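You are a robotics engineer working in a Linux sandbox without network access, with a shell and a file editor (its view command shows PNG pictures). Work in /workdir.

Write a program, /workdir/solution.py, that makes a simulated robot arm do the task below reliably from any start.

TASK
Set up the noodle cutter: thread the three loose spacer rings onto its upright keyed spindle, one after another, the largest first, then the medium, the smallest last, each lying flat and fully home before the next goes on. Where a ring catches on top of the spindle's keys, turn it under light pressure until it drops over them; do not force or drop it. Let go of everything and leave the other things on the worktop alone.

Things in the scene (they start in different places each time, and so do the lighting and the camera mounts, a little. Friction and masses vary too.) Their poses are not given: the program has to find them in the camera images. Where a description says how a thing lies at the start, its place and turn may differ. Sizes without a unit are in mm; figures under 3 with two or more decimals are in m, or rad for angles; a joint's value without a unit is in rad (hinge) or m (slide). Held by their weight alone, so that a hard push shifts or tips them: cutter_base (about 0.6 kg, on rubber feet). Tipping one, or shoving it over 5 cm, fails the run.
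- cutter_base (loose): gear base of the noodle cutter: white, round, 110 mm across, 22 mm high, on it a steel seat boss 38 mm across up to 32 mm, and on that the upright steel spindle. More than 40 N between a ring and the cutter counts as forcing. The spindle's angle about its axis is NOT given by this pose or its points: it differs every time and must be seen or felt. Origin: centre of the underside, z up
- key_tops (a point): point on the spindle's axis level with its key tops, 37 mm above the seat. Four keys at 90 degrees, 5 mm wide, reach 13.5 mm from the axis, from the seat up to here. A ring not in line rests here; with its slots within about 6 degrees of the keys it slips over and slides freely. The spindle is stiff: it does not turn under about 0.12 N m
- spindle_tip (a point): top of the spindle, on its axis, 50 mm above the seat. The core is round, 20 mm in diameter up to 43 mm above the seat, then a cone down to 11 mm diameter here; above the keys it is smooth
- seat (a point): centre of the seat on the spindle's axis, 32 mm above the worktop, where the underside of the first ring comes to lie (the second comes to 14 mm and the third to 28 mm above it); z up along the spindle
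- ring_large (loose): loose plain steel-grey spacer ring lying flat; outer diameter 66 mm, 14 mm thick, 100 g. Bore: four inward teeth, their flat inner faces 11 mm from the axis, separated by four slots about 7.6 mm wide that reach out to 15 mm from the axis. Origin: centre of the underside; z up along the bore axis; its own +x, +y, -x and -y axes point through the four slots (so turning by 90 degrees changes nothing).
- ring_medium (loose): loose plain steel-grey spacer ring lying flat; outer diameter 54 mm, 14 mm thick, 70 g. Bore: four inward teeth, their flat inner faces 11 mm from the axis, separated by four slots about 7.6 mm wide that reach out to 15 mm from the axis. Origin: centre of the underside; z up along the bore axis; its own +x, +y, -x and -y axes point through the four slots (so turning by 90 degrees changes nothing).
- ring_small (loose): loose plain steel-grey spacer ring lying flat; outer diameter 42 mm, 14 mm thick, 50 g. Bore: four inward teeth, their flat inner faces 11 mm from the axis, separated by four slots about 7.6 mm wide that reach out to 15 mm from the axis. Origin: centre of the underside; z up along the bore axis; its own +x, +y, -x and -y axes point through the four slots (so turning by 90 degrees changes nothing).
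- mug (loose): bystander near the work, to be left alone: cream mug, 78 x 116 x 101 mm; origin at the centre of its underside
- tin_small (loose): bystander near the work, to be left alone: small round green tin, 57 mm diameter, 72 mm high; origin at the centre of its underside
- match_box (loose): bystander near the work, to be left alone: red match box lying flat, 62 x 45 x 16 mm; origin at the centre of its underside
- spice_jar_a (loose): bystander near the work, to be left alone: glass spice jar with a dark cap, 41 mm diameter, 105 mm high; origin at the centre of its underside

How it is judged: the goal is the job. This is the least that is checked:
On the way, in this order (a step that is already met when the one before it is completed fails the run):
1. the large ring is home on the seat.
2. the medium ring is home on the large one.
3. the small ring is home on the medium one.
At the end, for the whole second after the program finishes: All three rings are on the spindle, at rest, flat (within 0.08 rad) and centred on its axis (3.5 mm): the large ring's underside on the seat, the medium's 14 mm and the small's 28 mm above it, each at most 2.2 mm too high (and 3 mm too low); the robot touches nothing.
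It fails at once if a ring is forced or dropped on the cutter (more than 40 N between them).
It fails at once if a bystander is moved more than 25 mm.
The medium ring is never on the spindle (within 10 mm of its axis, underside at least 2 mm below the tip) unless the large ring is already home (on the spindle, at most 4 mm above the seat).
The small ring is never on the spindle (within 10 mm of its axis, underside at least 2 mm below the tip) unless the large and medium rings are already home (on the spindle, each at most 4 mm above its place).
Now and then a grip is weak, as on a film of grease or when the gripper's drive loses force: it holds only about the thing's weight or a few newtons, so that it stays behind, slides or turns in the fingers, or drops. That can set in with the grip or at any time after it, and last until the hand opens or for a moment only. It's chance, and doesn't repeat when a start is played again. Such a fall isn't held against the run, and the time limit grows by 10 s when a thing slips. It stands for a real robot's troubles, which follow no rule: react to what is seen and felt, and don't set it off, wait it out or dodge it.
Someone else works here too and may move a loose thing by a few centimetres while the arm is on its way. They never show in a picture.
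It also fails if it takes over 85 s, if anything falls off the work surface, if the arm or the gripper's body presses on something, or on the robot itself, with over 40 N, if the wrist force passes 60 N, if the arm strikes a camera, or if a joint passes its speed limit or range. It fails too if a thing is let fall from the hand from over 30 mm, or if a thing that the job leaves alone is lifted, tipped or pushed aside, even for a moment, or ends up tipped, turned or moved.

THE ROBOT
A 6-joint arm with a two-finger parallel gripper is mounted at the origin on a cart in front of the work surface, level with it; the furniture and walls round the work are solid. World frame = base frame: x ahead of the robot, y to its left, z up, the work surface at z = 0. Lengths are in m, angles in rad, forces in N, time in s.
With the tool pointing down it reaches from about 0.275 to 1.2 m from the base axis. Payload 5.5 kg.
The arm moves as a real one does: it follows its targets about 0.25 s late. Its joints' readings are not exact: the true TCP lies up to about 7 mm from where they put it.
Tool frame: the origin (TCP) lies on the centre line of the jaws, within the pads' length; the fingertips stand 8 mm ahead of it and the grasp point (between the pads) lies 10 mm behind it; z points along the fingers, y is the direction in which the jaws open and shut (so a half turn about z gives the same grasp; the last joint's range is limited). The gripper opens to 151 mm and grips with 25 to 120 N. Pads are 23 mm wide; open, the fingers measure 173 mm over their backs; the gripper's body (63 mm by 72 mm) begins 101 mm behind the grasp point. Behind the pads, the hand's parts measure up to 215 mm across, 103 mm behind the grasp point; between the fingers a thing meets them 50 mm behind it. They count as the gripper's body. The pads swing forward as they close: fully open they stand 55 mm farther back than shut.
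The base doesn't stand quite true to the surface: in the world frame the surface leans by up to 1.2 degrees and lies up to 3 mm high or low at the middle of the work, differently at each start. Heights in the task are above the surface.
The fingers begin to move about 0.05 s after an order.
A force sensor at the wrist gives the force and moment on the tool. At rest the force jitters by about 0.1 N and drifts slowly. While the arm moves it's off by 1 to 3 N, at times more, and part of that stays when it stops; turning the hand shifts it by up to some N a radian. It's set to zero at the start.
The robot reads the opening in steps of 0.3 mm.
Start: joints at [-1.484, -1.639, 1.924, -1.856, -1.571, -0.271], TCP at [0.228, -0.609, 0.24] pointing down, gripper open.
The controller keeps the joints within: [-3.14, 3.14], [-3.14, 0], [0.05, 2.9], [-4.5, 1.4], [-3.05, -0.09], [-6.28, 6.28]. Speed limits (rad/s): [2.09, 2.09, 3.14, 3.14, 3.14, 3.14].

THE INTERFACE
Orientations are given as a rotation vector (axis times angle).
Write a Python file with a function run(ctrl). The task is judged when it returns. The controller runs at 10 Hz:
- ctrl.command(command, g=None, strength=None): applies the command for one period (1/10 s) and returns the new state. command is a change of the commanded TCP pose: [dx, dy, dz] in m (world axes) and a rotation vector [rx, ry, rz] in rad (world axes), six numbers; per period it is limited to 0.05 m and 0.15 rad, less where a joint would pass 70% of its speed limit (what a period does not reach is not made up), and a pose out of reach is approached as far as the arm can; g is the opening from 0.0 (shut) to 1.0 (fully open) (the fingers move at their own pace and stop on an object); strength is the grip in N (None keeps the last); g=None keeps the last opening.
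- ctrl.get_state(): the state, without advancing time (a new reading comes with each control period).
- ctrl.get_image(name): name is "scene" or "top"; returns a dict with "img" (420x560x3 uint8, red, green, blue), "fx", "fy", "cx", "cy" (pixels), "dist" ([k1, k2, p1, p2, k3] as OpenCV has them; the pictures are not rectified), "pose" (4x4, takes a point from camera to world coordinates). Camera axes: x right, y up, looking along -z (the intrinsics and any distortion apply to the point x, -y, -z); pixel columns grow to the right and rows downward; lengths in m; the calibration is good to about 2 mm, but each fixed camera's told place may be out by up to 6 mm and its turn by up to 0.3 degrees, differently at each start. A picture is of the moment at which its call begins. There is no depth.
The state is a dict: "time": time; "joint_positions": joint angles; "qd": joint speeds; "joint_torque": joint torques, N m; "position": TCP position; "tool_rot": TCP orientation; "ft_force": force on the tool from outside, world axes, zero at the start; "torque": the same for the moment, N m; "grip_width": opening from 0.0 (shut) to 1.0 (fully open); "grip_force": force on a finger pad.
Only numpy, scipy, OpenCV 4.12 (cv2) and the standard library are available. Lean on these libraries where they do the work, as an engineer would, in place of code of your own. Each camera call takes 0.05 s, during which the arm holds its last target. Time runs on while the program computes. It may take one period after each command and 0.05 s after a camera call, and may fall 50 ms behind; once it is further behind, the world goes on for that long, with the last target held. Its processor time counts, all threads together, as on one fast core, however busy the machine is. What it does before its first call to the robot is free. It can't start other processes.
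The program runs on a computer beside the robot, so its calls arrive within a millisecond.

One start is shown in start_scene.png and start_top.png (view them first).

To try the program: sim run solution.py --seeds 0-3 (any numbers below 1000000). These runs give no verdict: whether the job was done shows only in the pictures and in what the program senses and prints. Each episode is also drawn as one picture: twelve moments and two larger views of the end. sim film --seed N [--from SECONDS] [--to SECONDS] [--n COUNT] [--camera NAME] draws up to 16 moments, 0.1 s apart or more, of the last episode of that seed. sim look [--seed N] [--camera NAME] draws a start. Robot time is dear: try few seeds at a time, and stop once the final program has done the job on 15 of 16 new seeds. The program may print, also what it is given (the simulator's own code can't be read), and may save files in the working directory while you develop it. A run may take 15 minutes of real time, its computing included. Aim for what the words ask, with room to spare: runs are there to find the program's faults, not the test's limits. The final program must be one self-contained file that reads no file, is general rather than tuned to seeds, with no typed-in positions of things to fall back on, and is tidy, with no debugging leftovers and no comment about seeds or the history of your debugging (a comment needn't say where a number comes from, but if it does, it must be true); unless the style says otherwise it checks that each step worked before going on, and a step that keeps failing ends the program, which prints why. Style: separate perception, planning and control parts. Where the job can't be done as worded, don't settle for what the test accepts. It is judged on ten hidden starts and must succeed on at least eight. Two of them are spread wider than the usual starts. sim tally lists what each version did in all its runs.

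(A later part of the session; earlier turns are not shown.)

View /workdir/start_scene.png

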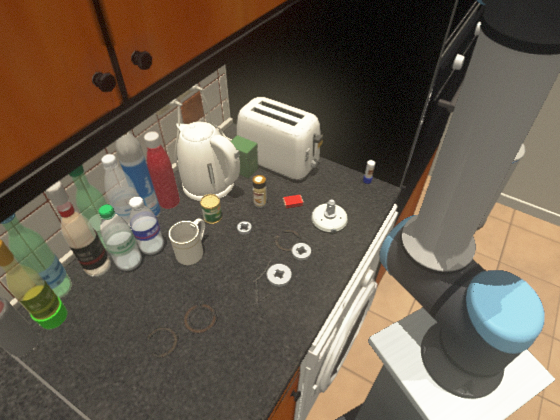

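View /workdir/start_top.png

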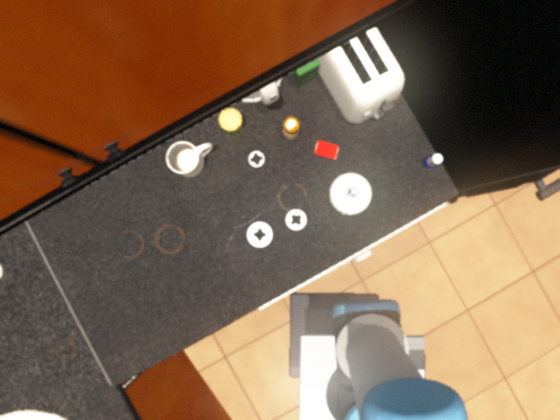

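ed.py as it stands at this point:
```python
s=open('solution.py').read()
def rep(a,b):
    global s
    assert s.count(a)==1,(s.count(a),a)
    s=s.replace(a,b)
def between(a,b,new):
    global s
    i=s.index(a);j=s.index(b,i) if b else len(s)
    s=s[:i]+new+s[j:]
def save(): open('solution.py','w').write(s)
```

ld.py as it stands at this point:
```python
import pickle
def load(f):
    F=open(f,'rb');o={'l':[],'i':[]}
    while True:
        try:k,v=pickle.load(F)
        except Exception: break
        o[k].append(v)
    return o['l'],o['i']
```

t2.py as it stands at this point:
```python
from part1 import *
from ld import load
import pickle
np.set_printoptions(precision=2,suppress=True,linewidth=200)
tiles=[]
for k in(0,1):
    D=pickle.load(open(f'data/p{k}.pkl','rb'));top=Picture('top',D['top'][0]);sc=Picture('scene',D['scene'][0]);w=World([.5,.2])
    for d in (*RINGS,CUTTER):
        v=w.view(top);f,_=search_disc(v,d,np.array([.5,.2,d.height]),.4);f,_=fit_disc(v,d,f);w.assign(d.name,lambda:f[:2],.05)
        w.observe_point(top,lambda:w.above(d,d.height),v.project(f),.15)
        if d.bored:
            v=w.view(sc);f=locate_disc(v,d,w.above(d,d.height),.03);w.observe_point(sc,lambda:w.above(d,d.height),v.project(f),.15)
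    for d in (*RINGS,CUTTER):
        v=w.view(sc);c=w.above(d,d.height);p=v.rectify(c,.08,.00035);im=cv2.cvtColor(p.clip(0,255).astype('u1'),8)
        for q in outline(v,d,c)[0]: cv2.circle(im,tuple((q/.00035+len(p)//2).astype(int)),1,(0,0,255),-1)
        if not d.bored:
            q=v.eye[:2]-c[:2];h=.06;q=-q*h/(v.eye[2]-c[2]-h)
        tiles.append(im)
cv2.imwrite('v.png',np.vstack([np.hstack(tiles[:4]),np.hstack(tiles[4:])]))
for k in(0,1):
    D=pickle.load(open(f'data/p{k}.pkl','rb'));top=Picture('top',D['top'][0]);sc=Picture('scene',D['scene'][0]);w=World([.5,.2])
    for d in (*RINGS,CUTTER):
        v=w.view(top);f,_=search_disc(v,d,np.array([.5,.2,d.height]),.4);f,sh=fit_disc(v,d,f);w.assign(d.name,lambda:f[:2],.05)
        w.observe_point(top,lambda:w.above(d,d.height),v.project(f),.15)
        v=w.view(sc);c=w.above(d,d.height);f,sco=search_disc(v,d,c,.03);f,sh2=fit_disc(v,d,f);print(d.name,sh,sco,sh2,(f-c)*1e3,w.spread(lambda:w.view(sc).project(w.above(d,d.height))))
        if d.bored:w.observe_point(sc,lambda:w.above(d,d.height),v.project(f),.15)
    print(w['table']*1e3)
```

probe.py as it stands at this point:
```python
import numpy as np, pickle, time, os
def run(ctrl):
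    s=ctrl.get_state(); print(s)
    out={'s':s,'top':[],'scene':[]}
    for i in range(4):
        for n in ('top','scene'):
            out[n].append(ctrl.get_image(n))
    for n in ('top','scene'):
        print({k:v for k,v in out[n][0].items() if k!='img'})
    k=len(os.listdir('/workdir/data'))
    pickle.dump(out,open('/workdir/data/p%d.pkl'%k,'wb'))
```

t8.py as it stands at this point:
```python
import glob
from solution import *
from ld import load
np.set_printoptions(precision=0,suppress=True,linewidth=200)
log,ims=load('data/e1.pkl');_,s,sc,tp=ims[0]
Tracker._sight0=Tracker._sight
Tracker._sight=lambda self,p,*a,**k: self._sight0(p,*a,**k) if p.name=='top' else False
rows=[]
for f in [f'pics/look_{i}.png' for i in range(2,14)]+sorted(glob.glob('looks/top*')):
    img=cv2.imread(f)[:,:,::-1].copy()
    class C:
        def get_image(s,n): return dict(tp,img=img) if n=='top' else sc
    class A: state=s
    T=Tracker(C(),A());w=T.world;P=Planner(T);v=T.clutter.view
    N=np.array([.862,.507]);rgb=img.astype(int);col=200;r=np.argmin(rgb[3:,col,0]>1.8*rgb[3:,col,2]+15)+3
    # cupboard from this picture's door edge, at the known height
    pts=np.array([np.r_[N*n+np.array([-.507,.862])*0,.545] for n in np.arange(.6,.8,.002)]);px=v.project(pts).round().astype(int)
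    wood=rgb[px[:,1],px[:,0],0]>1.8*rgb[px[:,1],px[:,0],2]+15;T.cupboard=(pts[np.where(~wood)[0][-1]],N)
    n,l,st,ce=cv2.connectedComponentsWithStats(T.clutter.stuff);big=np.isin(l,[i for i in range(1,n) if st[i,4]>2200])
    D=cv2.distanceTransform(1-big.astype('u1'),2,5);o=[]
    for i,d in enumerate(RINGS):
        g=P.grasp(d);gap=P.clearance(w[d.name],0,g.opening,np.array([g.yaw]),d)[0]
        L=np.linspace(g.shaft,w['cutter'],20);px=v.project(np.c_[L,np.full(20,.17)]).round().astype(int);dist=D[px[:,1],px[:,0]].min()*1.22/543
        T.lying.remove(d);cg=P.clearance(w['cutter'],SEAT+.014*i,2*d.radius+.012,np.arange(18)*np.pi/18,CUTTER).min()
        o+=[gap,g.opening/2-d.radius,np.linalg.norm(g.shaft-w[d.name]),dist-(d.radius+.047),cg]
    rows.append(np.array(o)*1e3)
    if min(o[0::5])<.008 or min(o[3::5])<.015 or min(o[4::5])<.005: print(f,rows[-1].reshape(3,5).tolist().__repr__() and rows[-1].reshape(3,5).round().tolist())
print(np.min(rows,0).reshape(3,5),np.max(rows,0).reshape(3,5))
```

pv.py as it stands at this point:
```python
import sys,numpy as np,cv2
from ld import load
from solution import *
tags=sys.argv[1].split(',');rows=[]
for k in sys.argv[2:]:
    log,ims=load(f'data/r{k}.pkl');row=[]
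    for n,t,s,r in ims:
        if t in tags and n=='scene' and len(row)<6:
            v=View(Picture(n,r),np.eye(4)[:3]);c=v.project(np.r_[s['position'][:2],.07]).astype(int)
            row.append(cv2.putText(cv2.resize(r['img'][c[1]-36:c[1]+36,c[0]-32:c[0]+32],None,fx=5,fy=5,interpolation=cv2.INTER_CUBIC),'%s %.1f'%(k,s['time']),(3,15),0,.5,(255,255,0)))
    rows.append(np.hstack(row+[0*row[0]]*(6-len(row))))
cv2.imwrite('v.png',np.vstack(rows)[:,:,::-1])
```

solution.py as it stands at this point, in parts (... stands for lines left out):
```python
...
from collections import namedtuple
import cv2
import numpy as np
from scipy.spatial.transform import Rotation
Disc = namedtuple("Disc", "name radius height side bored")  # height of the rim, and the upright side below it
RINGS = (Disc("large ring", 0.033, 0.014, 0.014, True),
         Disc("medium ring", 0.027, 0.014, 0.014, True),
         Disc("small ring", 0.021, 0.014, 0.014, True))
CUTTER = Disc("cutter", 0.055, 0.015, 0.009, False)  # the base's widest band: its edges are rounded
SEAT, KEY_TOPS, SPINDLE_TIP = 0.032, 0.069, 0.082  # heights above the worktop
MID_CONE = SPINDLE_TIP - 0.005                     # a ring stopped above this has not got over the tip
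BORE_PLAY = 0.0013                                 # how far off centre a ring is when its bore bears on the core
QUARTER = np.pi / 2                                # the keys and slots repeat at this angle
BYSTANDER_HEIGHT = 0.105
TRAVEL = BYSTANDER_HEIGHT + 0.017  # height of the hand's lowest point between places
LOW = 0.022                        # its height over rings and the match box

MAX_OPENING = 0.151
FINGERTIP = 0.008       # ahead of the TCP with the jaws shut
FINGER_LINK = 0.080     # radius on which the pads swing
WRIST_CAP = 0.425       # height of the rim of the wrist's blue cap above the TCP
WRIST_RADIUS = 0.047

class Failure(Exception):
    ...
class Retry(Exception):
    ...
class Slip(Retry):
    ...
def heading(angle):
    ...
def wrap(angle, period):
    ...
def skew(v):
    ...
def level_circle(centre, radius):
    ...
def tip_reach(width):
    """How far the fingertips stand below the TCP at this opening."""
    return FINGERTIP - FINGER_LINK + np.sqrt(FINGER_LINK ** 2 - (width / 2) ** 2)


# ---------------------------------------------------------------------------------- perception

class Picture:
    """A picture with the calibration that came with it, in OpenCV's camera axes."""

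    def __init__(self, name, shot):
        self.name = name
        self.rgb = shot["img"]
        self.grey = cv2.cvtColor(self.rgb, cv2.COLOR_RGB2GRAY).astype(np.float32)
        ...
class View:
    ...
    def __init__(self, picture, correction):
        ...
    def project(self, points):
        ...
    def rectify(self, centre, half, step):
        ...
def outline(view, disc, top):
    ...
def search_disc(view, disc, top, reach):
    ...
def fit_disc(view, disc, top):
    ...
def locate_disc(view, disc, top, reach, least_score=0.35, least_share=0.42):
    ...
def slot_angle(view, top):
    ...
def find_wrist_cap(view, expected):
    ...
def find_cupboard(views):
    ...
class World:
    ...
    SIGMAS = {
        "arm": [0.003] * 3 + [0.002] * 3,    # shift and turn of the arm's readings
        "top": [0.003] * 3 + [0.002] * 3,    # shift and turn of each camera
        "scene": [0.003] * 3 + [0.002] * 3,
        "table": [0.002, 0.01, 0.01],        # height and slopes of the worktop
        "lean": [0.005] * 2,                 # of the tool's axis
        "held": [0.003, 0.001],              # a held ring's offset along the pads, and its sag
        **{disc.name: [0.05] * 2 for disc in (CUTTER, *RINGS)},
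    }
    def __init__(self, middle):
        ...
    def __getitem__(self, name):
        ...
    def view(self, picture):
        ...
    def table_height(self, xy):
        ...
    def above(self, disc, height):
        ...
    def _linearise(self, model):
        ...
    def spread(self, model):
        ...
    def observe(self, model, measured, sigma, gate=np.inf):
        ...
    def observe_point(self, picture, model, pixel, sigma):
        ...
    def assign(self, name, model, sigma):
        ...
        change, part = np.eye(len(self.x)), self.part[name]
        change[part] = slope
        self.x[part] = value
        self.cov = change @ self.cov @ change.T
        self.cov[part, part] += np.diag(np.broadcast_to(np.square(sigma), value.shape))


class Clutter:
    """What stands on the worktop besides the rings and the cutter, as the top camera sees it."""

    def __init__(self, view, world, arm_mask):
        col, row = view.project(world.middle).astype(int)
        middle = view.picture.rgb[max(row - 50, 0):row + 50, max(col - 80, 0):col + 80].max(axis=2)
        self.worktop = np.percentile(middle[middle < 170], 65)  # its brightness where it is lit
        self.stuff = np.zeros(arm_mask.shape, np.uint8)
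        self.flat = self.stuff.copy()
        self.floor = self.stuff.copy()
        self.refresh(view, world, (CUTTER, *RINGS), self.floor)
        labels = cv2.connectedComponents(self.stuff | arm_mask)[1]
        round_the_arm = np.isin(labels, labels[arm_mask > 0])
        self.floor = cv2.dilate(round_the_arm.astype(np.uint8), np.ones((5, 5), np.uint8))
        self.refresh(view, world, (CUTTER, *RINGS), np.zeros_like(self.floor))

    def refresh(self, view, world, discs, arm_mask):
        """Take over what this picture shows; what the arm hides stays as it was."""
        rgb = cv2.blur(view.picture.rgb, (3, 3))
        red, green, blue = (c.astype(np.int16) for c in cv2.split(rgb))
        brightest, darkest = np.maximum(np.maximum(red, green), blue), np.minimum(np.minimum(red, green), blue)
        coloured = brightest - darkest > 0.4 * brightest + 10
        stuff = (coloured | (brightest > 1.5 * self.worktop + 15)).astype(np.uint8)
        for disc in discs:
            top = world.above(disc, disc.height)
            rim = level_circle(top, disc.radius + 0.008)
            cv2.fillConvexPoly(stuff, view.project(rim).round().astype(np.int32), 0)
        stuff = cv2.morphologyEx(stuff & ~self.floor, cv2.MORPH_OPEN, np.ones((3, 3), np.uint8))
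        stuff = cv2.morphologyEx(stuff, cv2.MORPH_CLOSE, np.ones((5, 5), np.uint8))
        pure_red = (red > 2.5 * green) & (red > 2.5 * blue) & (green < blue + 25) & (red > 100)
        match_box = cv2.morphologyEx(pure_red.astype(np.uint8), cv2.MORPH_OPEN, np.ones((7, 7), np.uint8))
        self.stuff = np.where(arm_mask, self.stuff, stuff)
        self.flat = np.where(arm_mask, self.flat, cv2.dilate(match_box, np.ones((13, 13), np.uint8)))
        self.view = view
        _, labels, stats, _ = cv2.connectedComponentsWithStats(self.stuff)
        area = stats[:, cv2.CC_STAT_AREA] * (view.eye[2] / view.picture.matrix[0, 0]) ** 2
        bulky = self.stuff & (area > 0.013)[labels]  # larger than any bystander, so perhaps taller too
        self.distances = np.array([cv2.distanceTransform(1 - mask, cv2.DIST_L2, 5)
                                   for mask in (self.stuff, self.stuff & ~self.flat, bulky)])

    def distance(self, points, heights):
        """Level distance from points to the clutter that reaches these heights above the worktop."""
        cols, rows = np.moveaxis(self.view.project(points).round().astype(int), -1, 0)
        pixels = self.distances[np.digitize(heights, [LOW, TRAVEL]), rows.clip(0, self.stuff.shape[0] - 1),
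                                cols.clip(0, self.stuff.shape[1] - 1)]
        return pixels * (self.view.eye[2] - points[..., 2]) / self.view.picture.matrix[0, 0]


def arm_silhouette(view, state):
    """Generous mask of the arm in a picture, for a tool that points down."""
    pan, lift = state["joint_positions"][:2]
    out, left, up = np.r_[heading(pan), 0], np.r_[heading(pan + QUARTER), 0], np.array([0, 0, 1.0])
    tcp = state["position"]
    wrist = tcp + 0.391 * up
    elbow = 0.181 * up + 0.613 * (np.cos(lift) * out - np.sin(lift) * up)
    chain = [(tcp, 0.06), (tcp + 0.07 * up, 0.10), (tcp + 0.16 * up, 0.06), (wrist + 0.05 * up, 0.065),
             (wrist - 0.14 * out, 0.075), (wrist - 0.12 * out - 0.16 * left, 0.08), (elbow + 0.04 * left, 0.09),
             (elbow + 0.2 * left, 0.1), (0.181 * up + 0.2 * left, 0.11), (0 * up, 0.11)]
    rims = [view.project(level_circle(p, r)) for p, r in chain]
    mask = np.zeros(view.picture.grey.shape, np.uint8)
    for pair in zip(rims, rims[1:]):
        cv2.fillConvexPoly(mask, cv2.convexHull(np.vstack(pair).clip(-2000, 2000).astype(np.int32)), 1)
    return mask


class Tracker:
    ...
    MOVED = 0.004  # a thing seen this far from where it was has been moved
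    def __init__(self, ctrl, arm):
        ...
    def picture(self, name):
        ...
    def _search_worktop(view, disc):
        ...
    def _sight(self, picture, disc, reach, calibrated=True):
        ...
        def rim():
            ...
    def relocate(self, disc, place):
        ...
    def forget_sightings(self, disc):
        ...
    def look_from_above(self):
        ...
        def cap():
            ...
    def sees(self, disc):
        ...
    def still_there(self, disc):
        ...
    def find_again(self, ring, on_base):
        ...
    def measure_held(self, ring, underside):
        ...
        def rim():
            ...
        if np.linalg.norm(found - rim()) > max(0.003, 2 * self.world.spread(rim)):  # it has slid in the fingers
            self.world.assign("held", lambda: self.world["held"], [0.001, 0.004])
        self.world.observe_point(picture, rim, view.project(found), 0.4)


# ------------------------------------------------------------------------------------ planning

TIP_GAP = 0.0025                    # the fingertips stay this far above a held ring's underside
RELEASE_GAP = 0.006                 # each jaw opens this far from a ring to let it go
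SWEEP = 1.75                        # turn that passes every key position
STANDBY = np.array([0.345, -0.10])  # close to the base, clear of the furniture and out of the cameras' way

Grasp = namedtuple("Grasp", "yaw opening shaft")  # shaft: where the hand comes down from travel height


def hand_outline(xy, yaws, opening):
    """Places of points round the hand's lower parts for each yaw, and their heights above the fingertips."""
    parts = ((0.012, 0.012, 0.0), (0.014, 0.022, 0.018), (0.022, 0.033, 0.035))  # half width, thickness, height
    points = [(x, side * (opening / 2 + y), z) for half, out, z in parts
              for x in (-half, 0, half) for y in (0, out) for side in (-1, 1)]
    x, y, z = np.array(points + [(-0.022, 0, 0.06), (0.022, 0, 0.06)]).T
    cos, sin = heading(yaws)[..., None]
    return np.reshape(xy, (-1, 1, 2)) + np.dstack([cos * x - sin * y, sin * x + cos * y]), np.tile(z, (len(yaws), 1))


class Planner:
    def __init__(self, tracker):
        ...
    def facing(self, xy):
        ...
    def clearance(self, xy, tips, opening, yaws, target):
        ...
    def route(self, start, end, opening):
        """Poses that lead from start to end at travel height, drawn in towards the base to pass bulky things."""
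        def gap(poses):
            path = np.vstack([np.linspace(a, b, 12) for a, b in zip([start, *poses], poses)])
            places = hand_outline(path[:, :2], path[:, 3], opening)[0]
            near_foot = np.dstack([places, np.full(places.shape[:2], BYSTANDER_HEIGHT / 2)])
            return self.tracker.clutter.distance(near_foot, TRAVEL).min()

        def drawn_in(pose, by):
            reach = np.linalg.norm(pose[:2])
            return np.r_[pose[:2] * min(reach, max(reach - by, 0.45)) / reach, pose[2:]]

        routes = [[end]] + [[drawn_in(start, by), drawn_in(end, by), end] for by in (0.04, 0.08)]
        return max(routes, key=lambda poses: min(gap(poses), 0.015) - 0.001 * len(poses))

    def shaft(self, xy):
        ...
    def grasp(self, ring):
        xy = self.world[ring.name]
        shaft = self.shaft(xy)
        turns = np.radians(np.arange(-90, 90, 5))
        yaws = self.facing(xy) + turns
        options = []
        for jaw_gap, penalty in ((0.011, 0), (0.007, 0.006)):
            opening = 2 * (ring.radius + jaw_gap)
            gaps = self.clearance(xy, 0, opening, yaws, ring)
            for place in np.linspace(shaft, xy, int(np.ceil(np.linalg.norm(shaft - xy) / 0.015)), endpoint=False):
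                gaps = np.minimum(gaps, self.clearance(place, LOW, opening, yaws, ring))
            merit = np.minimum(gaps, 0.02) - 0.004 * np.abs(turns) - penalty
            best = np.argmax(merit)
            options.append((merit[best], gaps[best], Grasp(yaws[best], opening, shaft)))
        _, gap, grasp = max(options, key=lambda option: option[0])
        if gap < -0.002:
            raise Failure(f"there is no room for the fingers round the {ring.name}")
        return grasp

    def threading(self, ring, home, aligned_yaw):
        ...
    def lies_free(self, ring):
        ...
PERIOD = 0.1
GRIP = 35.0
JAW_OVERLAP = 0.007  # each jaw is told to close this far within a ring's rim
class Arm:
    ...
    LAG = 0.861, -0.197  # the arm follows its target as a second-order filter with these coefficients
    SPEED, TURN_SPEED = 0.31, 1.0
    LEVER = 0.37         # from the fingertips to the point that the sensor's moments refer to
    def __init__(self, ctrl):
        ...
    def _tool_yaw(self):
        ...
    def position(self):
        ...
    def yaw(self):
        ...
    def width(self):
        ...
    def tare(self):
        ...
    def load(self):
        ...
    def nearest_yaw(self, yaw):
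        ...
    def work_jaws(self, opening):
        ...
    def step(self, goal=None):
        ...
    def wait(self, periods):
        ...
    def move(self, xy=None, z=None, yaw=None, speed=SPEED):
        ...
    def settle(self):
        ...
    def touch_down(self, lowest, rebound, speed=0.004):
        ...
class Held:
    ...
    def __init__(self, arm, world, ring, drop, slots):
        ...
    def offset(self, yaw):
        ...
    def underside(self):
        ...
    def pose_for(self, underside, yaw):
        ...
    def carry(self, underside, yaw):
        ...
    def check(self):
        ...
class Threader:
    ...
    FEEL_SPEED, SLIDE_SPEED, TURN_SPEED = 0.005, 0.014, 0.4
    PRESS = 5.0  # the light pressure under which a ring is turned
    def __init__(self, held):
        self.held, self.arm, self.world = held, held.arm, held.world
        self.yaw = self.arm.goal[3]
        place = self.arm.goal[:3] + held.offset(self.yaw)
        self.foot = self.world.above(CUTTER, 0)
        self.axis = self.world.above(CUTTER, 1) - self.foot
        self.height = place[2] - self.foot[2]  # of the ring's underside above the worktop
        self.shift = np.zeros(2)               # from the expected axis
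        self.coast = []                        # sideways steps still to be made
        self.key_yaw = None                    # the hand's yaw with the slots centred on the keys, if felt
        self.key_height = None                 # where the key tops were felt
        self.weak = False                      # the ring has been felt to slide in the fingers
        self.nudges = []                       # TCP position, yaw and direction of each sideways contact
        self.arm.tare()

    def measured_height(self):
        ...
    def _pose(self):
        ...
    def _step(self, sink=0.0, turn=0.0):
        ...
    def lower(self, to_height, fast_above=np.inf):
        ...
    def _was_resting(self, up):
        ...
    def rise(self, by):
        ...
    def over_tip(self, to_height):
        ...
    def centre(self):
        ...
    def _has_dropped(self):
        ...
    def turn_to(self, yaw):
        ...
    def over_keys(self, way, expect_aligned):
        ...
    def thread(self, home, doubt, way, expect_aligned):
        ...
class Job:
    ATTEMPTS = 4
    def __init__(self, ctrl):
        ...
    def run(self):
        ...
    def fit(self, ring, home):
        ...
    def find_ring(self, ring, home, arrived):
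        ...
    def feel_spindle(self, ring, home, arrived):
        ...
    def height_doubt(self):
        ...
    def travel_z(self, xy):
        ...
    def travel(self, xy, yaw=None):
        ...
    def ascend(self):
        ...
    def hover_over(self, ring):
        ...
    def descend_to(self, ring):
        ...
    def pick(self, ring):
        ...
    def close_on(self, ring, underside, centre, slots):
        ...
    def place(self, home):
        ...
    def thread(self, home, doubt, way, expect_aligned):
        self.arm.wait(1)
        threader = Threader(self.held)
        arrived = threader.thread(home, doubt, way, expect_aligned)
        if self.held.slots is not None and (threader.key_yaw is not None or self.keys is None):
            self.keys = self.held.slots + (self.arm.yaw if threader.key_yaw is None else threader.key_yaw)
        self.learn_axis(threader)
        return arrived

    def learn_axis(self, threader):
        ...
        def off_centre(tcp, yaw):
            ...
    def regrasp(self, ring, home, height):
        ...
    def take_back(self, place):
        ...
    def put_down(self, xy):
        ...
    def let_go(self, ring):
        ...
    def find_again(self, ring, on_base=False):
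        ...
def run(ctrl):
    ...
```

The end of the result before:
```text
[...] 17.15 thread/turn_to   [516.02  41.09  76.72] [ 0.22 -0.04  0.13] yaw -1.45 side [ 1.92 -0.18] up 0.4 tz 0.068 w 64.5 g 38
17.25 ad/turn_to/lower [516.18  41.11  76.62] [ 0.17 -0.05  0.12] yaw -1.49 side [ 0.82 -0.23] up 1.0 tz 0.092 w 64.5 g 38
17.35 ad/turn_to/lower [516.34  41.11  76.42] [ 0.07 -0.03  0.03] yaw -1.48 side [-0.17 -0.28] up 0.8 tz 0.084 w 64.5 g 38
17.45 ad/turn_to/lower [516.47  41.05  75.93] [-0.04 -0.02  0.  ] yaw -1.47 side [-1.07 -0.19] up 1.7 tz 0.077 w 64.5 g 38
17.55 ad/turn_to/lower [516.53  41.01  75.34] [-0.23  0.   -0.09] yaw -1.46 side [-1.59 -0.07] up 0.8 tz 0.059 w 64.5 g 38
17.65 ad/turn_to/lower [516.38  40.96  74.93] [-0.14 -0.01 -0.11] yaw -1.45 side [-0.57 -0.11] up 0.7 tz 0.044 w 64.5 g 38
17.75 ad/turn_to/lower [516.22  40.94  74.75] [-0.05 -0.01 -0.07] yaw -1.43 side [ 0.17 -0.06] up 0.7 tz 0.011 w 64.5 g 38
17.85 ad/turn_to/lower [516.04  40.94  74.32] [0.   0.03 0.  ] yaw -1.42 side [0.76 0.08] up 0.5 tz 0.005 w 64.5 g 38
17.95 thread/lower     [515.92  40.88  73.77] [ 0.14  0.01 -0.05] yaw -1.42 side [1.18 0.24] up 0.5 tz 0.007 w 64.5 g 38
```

```bash
cd /workdir; python3 - <<'E'
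from ed import *
rep('''of each sideways contact
        self.arm.tare()
''','''of each sideways contact
''')
rep('''        self.arm.wait(1)
        threader = Threader(self.held)
''','''        self.arm.wait(1)
        self.arm.tare()
        threader = Threader(self.held)
''')
save()
E
sim run solution.py --seeds 200-207
```

```text
seed 200: ran (58.82 s, 0.17 s of it while the program computed)
  peaks (forces smoothed over 0.04 s; joint_speed as a share of its limit): {'wrist_N': 21.79, 'joint_speed': 0.42}
  printed:
    All three rings are home.
seed 201: ran (58.72 s, 0.27 s of it while the program computed)
  peaks (forces smoothed over 0.04 s; joint_speed as a share of its limit): {'wrist_N': 25.23, 'joint_speed': 0.42}
  printed:
    All three rings are home.
seed 202: ran (60.14 s, 0.29 s of it while the program computed)
  peaks (forces smoothed over 0.04 s; joint_speed as a share of its limit): {'wrist_N': 24.84, 'joint_speed': 0.43}
  printed:
    All three rings are home.
seed 203: ran (60.52 s, 0.27 s of it while the program computed)
  peaks (forces smoothed over 0.04 s; joint_speed as a share of its limit): {'wrist_N': 26.23, 'joint_speed': 0.41}; upsets: ['ring_large was moved 23 mm at 3.8 s']
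  printed:
    All three rings are home.
seed 204: ran (57.85 s, 0.2 s of it while the program computed)
  peaks (forces smoothed over 0.04 s; joint_speed as a share of its limit): {'wrist_N': 19.53, 'joint_speed': 0.42}
  printed:
    All three rings are home.
seed 205: ran (66.93 s, 0.17 s of it while the program computed)
  peaks (forces smoothed over 0.04 s; joint_speed as a share of its limit): {'wrist_N': 25.35, 'joint_speed': 0.41}; upsets: ['ring_large was moved 21 mm at 3.4 s']
  printed:
    All three rings are home.
seed 206: stopped at 35.93 s: the arm or the gripper's body pressed on something with over 40 N (gripper body on toaster_c0) (35.93 s, 0.26 s of it while the program computed)
  peaks (forces smoothed over 0.04 s; joint_speed as a share of its limit): {'wrist_N': 42.73, 'joint_speed': 0.43}; upsets: ['ring_large was moved 22 mm at 4.3 s']
  printed:
    large ring: it slipped out of the fingers
seed 207: ran (64.29 s, 0.24 s of it while the program computed)
  peaks (forces smoothed over 0.04 s; joint_speed as a share of its limit): {'wrist_N': 21.5, 'joint_speed': 0.44}; upsets: ['ring_large was moved 16 mm at 3.4 s']
  printed:
    medium ring: it slid in the fingers on the spindle
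    All three rings are home.
seed 200 drawn, picture: /workdir/pics/film_34_200.png
seed 201 drawn, picture: /workdir/pics/film_34_201.png
seed 202 drawn, picture: /workdir/pics/film_34_202.png
seed 203 drawn, picture: /workdir/pics/film_34_203.png
seed 204 drawn, picture: /workdir/pics/film_34_204.png
seed 205 drawn, picture: /workdir/pics/film_34_205.png
seed 206 drawn, picture: /workdir/pics/film_34_206.png
seed 207 drawn, picture: /workdir/pics/film_34_207.png
8 run
```

```bash
cd /workdir; sim film --seed 206 --from 8 --to 23 --n 16; sim film --seed 206 --from 30 --to 36 --n 8
```

View /workdir/pics/film_34_206.png

```text
picture: /workdir/pics/part_1_206.png
picture: /workdir/pics/part_2_206.png
```

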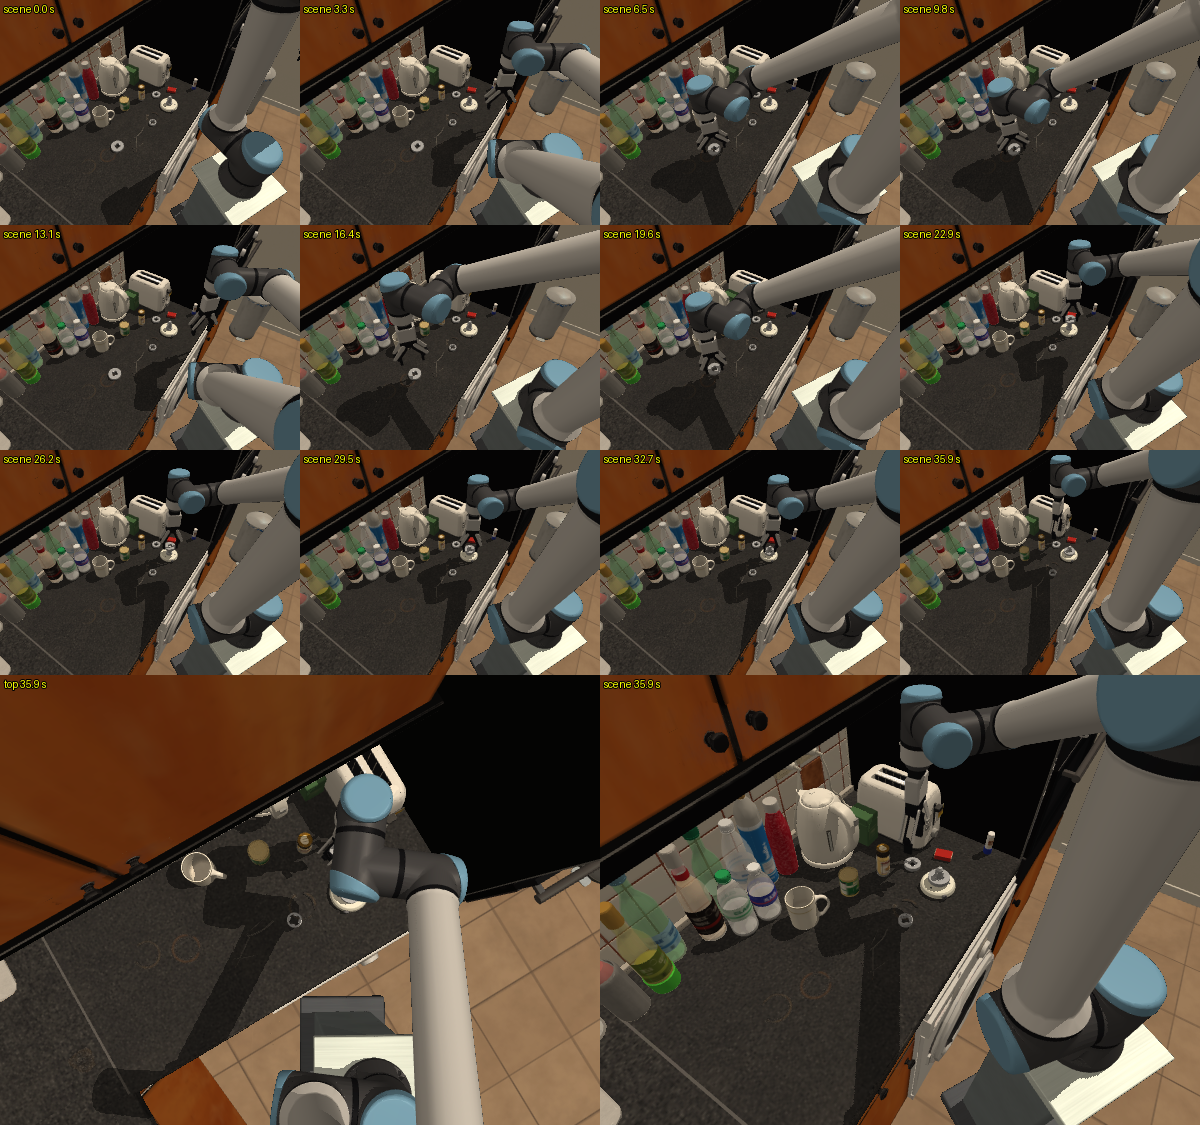

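```bash
cd /workdir; sed -i "s#k=len(os.listdir('/workdir/data'))#k=206#; s/^    s=ctrl.get_state(); print(s)/    s=ctrl.get_state()/; /print({k/s/print(.*/pass/" probe.py; sim run probe.py --seeds 206; cat > t9.py <<'E'
import pickle
from solution import *
np.set_printoptions(precision=3,suppress=True,linewidth=200)
T_=[]
for k in (206,1):
    D=pickle.load(open(f'data/p{k}.pkl','rb'))
    class C:
        def get_image(s,n): return D[n][0]
    class A: state=D['s']
    T=Tracker(C(),A());w=T.world;P=Planner(T);v=T.clutter.view;T.cupboard=find_cupboard([w.view(p) for p in T.cupboard_pictures])
    d=RINGS[1];g=P.grasp(d);print(w[d.name],g,P.facing(g.shaft),T.clutter.worktop,P.clearance(w[d.name],0,g.opening,np.radians(np.arange(-90,90,10)),d),P.route(np.r_[w['cutter'],.13,-.7],np.r_[g.shaft,.13,g.yaw],g.opening))
    for n in('top','scene'):
        v=w.view(Picture(n,D[n][0]));im=cv2.resize(D[n][0]['img'],None,fx=5,fy=5,interpolation=cv2.INTER_CUBIC)
        if n=='top':cv2.drawContours(im,cv2.findContours(cv2.resize(T.clutter.stuff,None,fx=5,fy=5,interpolation=0),1,1)[0],-1,(0,255,0),1)
        pl=hand_outline(g.shaft,np.array([g.yaw]),g.opening)[0][0]
        for z,col in((0,(255,0,0)),(.17,(0,0,255))):
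            for q in v.project(np.c_[pl,np.full(len(pl),z)]):cv2.circle(im,tuple((q*5+2).astype(int)),2,col,-1)
        c=(v.project([.66,.08,.05])*5).astype(int);T_.append(im[c[1]-400:c[1]+350,c[0]-400:c[0]+400])
cv2.imwrite('v.png',np.vstack([np.hstack(T_[:2]),np.hstack(T_[2:])])[:,:,::-1])
E
python3 t9.py
```

View /workdir/v.png

```text
seed 206: ran (1.7 s)
  peaks (forces smoothed over 0.04 s; joint_speed as a share of its limit): {'wrist_N': 0.03, 'joint_speed': 0.0}
1 run
[0.646 0.086] Grasp(yaw=np.float64(-0.7983842589949866), opening=0.076, shaft=array([0.646, 0.086])) -0.5365848711958372 101.0 [-0.003 -0.003 -0.001 -0.002  0.002  0.002 -0.001  0.002  0.004 -0.001 -0.001 -0.003 -0.003 -0.003 -0.003 -0.003 -0.003 -0.003] [array([ 0.646,  0.086,  0.13 , -0.798])]
[0.564 0.303] Grasp(yaw=np.float64(0.5468353776589505), opening=0.076, shaft=array([0.552, 0.295])) -0.3413777477648495 90.0 [-0.003 -0.003 -0.003 -0.003 -0.001  0.011  0.007  0.002  0.006  0.005  0.002  0.006  0.015  0.013  0.002 -0.003 -0.003 -0.003] [array([0.552, 0.295, 0.13 , 0.547])]
```

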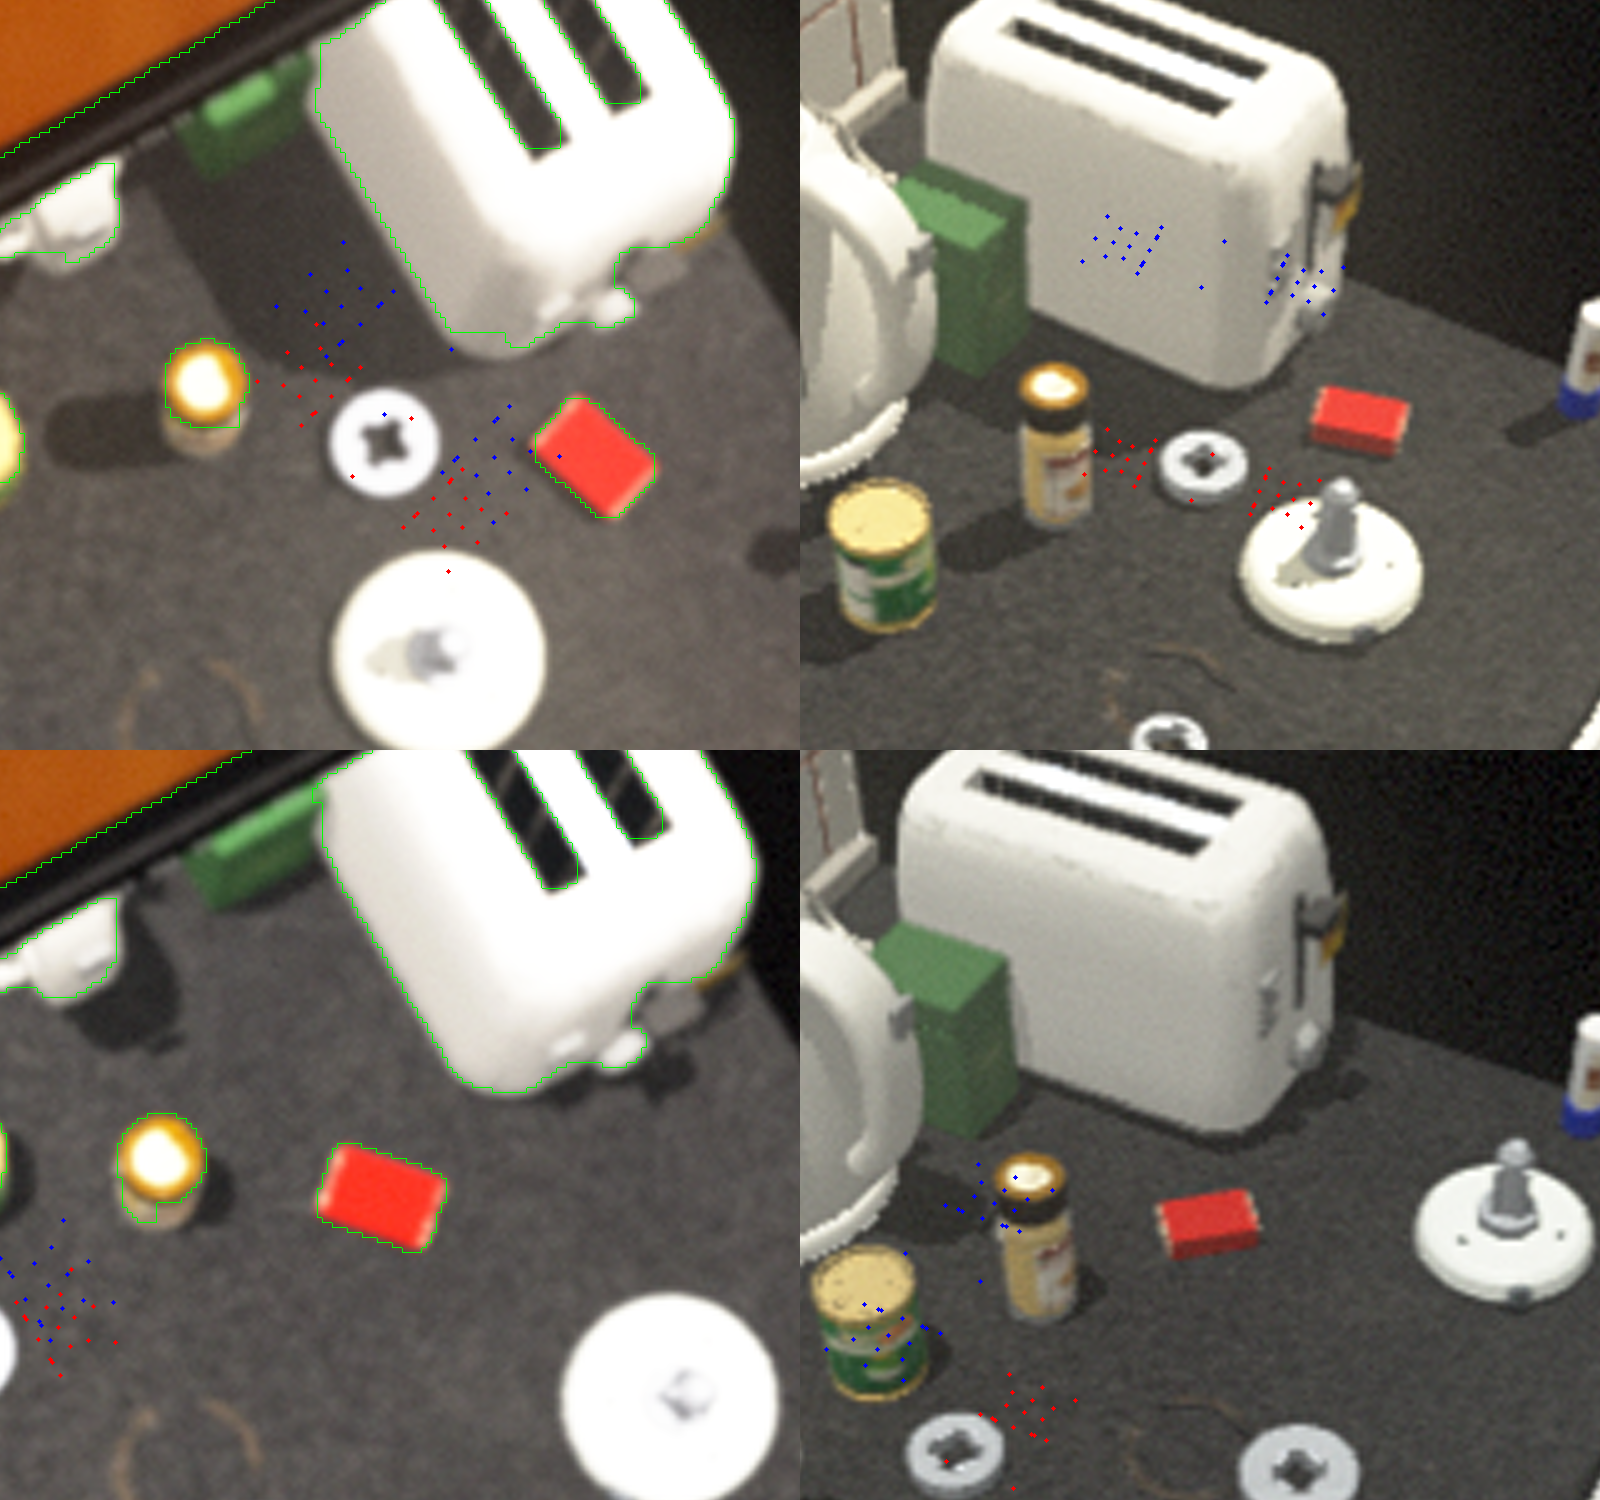

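```bash
cd /workdir; python3 - <<'E'
from ed import *
between("class Clutter","def arm_silhouette",'''class Clutter:
    """What stands on the worktop besides the rings and the cutter, as the top camera sees it."""

    def __init__(self, view, world, arm_mask):
        col, row = view.project(world.middle).astype(int)
        middle = view.picture.rgb[max(row - 50, 0):row + 50, max(col - 80, 0):col + 80].max(axis=2)
        self.worktop = np.percentile(middle[middle < 170], 65)  # its brightness where it is lit
        stuff, self.flat = self._segment(view.picture)
        stuff &= ~self._discs(view, world, (CUTTER, *RINGS))
        labels = cv2.connectedComponents(stuff | arm_mask)[1]
        self.floor = morph(np.isin(labels, labels[arm_mask > 0]), cv2.MORPH_DILATE, 5)
        self.at_start = self.latest = stuff  # the arm's shadow can blot a thing out later, so the first view is kept
        self.refresh(view, world, (CUTTER, *RINGS), arm_mask)

    def _segment(self, picture):
        """Masks of everything that is not worktop, and of the flat red match box."""
        red, green, blue = (c.astype(np.float32) for c in cv2.split(cv2.blur(picture.rgb, (3, 3))))
        brightest, darkest = np.maximum(np.maximum(red, green), blue), np.minimum(np.minimum(red, green), blue)
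        plain = (brightest - darkest < 0.4 * brightest + 10) & (brightest < 1.5 * self.worktop + 15)
        around = cv2.blur(brightest * plain, (41, 41)) / (cv2.blur(plain.astype(np.float32), (41, 41)) + 1e-3)
        dim_sides = morph(brightest > 1.2 * np.maximum(around, self.worktop) + 5, cv2.MORPH_ERODE, 3)
        stuff = morph(~plain, cv2.MORPH_OPEN, 3)
        for _ in range(8):
            stuff |= morph(stuff, cv2.MORPH_DILATE, 3) & dim_sides
        pure_red = (red > 2.2 * green) & (red > 2.2 * blue) & (green < blue + 25) & (red > 100)
        return stuff, morph(morph(pure_red, cv2.MORPH_OPEN, 7), cv2.MORPH_DILATE, 13)

    @staticmethod
    def _discs(view, world, discs):
        mask = np.zeros(view.picture.grey.shape, np.uint8)
        for disc in discs:
            rim = level_circle(world.above(disc, disc.height), disc.radius + 0.008)
            cv2.fillConvexPoly(mask, view.project(rim).round().astype(np.int32), 1)
        return mask

    def refresh(self, view, world, discs, arm_mask):
        """Add what this picture shows; what the arm hides stays as it was."""
        self.view = view
        self.latest = np.where(arm_mask, self.latest, self._segment(view.picture)[0]) & ~self._discs(view, world, discs)
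        stuff = morph(morph((self.at_start | self.latest) & ~self.floor, cv2.MORPH_OPEN, 3), cv2.MORPH_CLOSE, 5)
        _, labels, stats, _ = cv2.connectedComponentsWithStats(stuff)
        area = stats[:, cv2.CC_STAT_AREA] * (view.eye[2] / view.picture.matrix[0, 0]) ** 2
        bulky = stuff & (area > 0.02)[labels]  # larger than any bystander, so perhaps taller too
        masks = {"flat": stuff & self.flat, "upright": stuff & ~self.flat & ~bulky, "bulky": bulky}
        self.distances = {kind: cv2.distanceTransform(1 - mask, cv2.DIST_L2, 5).clip(0, 100)
                          - cv2.distanceTransform(mask, cv2.DIST_L2, 5) for kind, mask in masks.items()}

    def distance(self, kind, places, z):
        """Signed distance from places to the clutter of this kind, taking its outline to be at height z."""
        distances = self.distances[kind]
        pixels = self.view.project(np.dstack([places, np.full(places.shape[:2], z)])).round().astype(int)
        cols, rows = np.moveaxis(pixels.clip(0, np.array(distances.shape[::-1]) - 1), -1, 0)
        return distances[rows, cols] * (self.view.eye[2] - z) / self.view.picture.matrix[0, 0]


''')
rep('''class Picture:''','''def morph(mask, operation, size):
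    return cv2.morphologyEx(mask.astype(np.uint8), operation, np.ones((size, size), np.uint8))


class Picture:''')
between("        gaps = []\n        for level","        columns =",'''        gaps = [np.where(lowest < height, self.tracker.clutter.distance(kind, places, z) - 0.003, 1)
                for kind, (height, levels) in CLUTTER_SHAPES.items() for z in levels]
''')
between("            near_foot =","\n        def drawn_in",'''            return self.tracker.clutter.distance("bulky", places, *CLUTTER_SHAPES["bulky"][1]).min()
''')
rep('''Grasp = namedtuple''','''# For each kind of clutter: the height that clears it, and the heights at which its outline may lie.
CLUTTER_SHAPES = {"flat": (LOW, [0.012]), "upright": (TRAVEL, [0.04, 0.07, BYSTANDER_HEIGHT]), "bulky": (np.inf, [0.05])}

Grasp = namedtuple''')
rep('''CLUTTER_SHAPES = {"flat": (LOW, [0.012]), "upright": (TRAVEL, [0.04, 0.07, BYSTANDER_HEIGHT]), "bulky": (np.inf, [0.05])}''','''CLUTTER_SHAPES = {"flat": (LOW, [0.012]),
                  "upright": (TRAVEL, [0.04, 0.07, BYSTANDER_HEIGHT]),
                  "bulky": (np.inf, [0.05])}''')
rep('''    x, y, z = np.array(points + [(-0.022, 0, 0.06), (0.022, 0, 0.06)]).T
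''','''    body = [(x, y, TRAVEL) for x in (-0.032, 0.032) for y in (-0.036, 0, 0.036)]
    x, y, z = np.array(points + body + [(-0.022, 0, 0.06), (0.022, 0, 0.06)]).T
''')
rep("if gap < -0.002:","if gap < -0.006:  # the model of the hand errs on the large side by about this much")
rep("  # the model of the hand errs on the large side by about this much","  # more than the margins can absorb")
rep('''BYSTANDER_HEIGHT = 0.105
TRAVEL = BYSTANDER_HEIGHT + 0.017  # height of the hand's lowest point between places
LOW = 0.022                        # its height over rings and the match box
''','BYSTANDER_HEIGHT = 0.105\n')
rep('''TIP_GAP = 0.0025 ''','''TRAVEL = BYSTANDER_HEIGHT + 0.017   # height of the hand's lowest point between places
LOW = 0.022                         # its height over rings and the match box
TIP_GAP = 0.0025 ''')
save()
E
cat > t8.py <<'E'
import glob,pickle,time
from solution import *
from ld import load
np.set_printoptions(precision=0,suppress=True,linewidth=200)
log,ims=load('data/e1.pkl');_,s,sc,tp=ims[0]
Tracker._sight0=Tracker._sight
Tracker._sight=lambda self,p,*a,**k: self._sight0(p,*a,**k) if p.name=='top' else False
rows=[];tiles=[]
def draw(T,img):
    im=img.copy()
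    for k,col in(('flat',(255,0,255)),('upright',(0,255,0)),('bulky',(0,160,255))):cv2.drawContours(im,cv2.findContours((T.clutter.distances[k]<0).astype('u1'),1,1)[0],-1,col,1)
    return im[60:270,140:460]
for f in ['206']+[f'pics/look_{i}.png' for i in range(2,14)]+sorted(glob.glob('looks/top*')):
    shot=pickle.load(open('data/p206.pkl','rb'))['top'][0] if f=='206' else dict(tp,img=cv2.imread(f)[:,:,::-1].copy());img=shot['img']
    class C:
        def get_image(s,n): return shot if n=='top' else sc
    class A: state=s
    T=Tracker(C(),A());w=T.world;P=Planner(T);v=T.clutter.view
    N=np.array([.862,.507]);rgb=img.astype(int)
    pts=np.array([np.r_[N*n,.545] for n in np.arange(.6,.8,.002)]);px=v.project(pts).round().astype(int)
    wood=rgb[px[:,1],px[:,0],0]>1.8*rgb[px[:,1],px[:,0],2]+15;T.cupboard=(pts[np.where(~wood)[0][-1]],N);o=[];im=draw(T,img)
    for i,d in enumerate(RINGS):
        g=P.grasp(d);gap=P.clearance(w[d.name],0,g.opening,np.array([g.yaw]),d)[0]
        r=P.route(np.r_[w['cutter'],.13,-.7],np.r_[g.shaft,.13,g.yaw],g.opening)
        for q in v.project(np.c_[hand_outline(w[d.name],np.array([g.yaw]),g.opening)[0][0][:36],np.full(36,.05)]):cv2.circle(im,tuple((q-[140,60]).round().astype(int)),0,(255,60,0))
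        T.lying.remove(d);y,way=P.threading(d,SEAT,None);cg=P.clearance(w['cutter'],SEAT+.014*i,2*d.radius+.012,y+way*np.arange(0,1.7,.1),CUTTER).min()
        o+=[gap,g.opening/2-d.radius,len(r)/1e3,cg]
    rows.append(np.array(o)*1e3);tiles.append((min(o[0::4]),im))
    if min(o[0::4])<.008 or max(o[2::4])>.001 or min(o[3::4])<.008: print(f,rows[-1].reshape(3,4).round().tolist())
tiles=[t[1] for t in sorted(tiles,key=lambda t:t[0])[:18]]
t0=time.process_time();T.clutter.refresh(v,w,RINGS,arm_silhouette(v,s));print(time.process_time()-t0)
for k in('2980','7186','1314','0448'):
    log,I=load(f'data/r{k}.pkl');I=[i for i in I if i[0]=='top']
    class C:
        def get_image(s,n): return I[0][3] if n=='top' else sc
    class A: state=I[0][2]
    T=Tracker(C(),A());ts=[]
    for i in I[1:]:
        A.state=i[2];T.arm.state=i[2];T.ctrl.get_image=lambda n:i[3];T.cupboard=1;T.look_from_above();ts.append(draw(T,i[3]['img']))
    tiles+=ts[-3:]
cv2.imwrite('v.png',np.vstack([np.hstack(tiles[i:i+6]) for i in range(0,30,6)])[:,:,::-1])
E
python3 t8.py
```

View /workdir/v.png

```text
206 [[111.0, 11.0, 1.0, 69.0], [3.0, 11.0, 1.0, 74.0], [80.0, 11.0, 1.0, 80.0]]
looks/top_73.png [[181.0, 11.0, 1.0, 124.0], [5.0, 11.0, 1.0, 129.0], [43.0, 11.0, 1.0, 135.0]]
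0.025501849000001187
Traceback (most recent call last):
  File "/workdir/t8.py", line 39, in <module>
    A.state=i[2];T.arm.state=i[2];T.ctrl.get_image=lambda n:i[3];T.cupboard=1;T.look_from_above();ts.append(draw(T,i[3]['img']))
                                                                              ~~~~~~~~~~~~~~~~~^^
  File "/workdir/solution.py", line 440, in look_from_above
    pixel = find_wrist_cap(world.view(picture), cap())
                                                ~~~^^
  File "/workdir/solution.py", line 438, in cap
    return self.arm.position + WRIST_CAP * np.r_[world["lean"], 1]
           ^^^^^^^^^^^^^^^^^
AttributeError: 'A' object has no attribute 'position'
```

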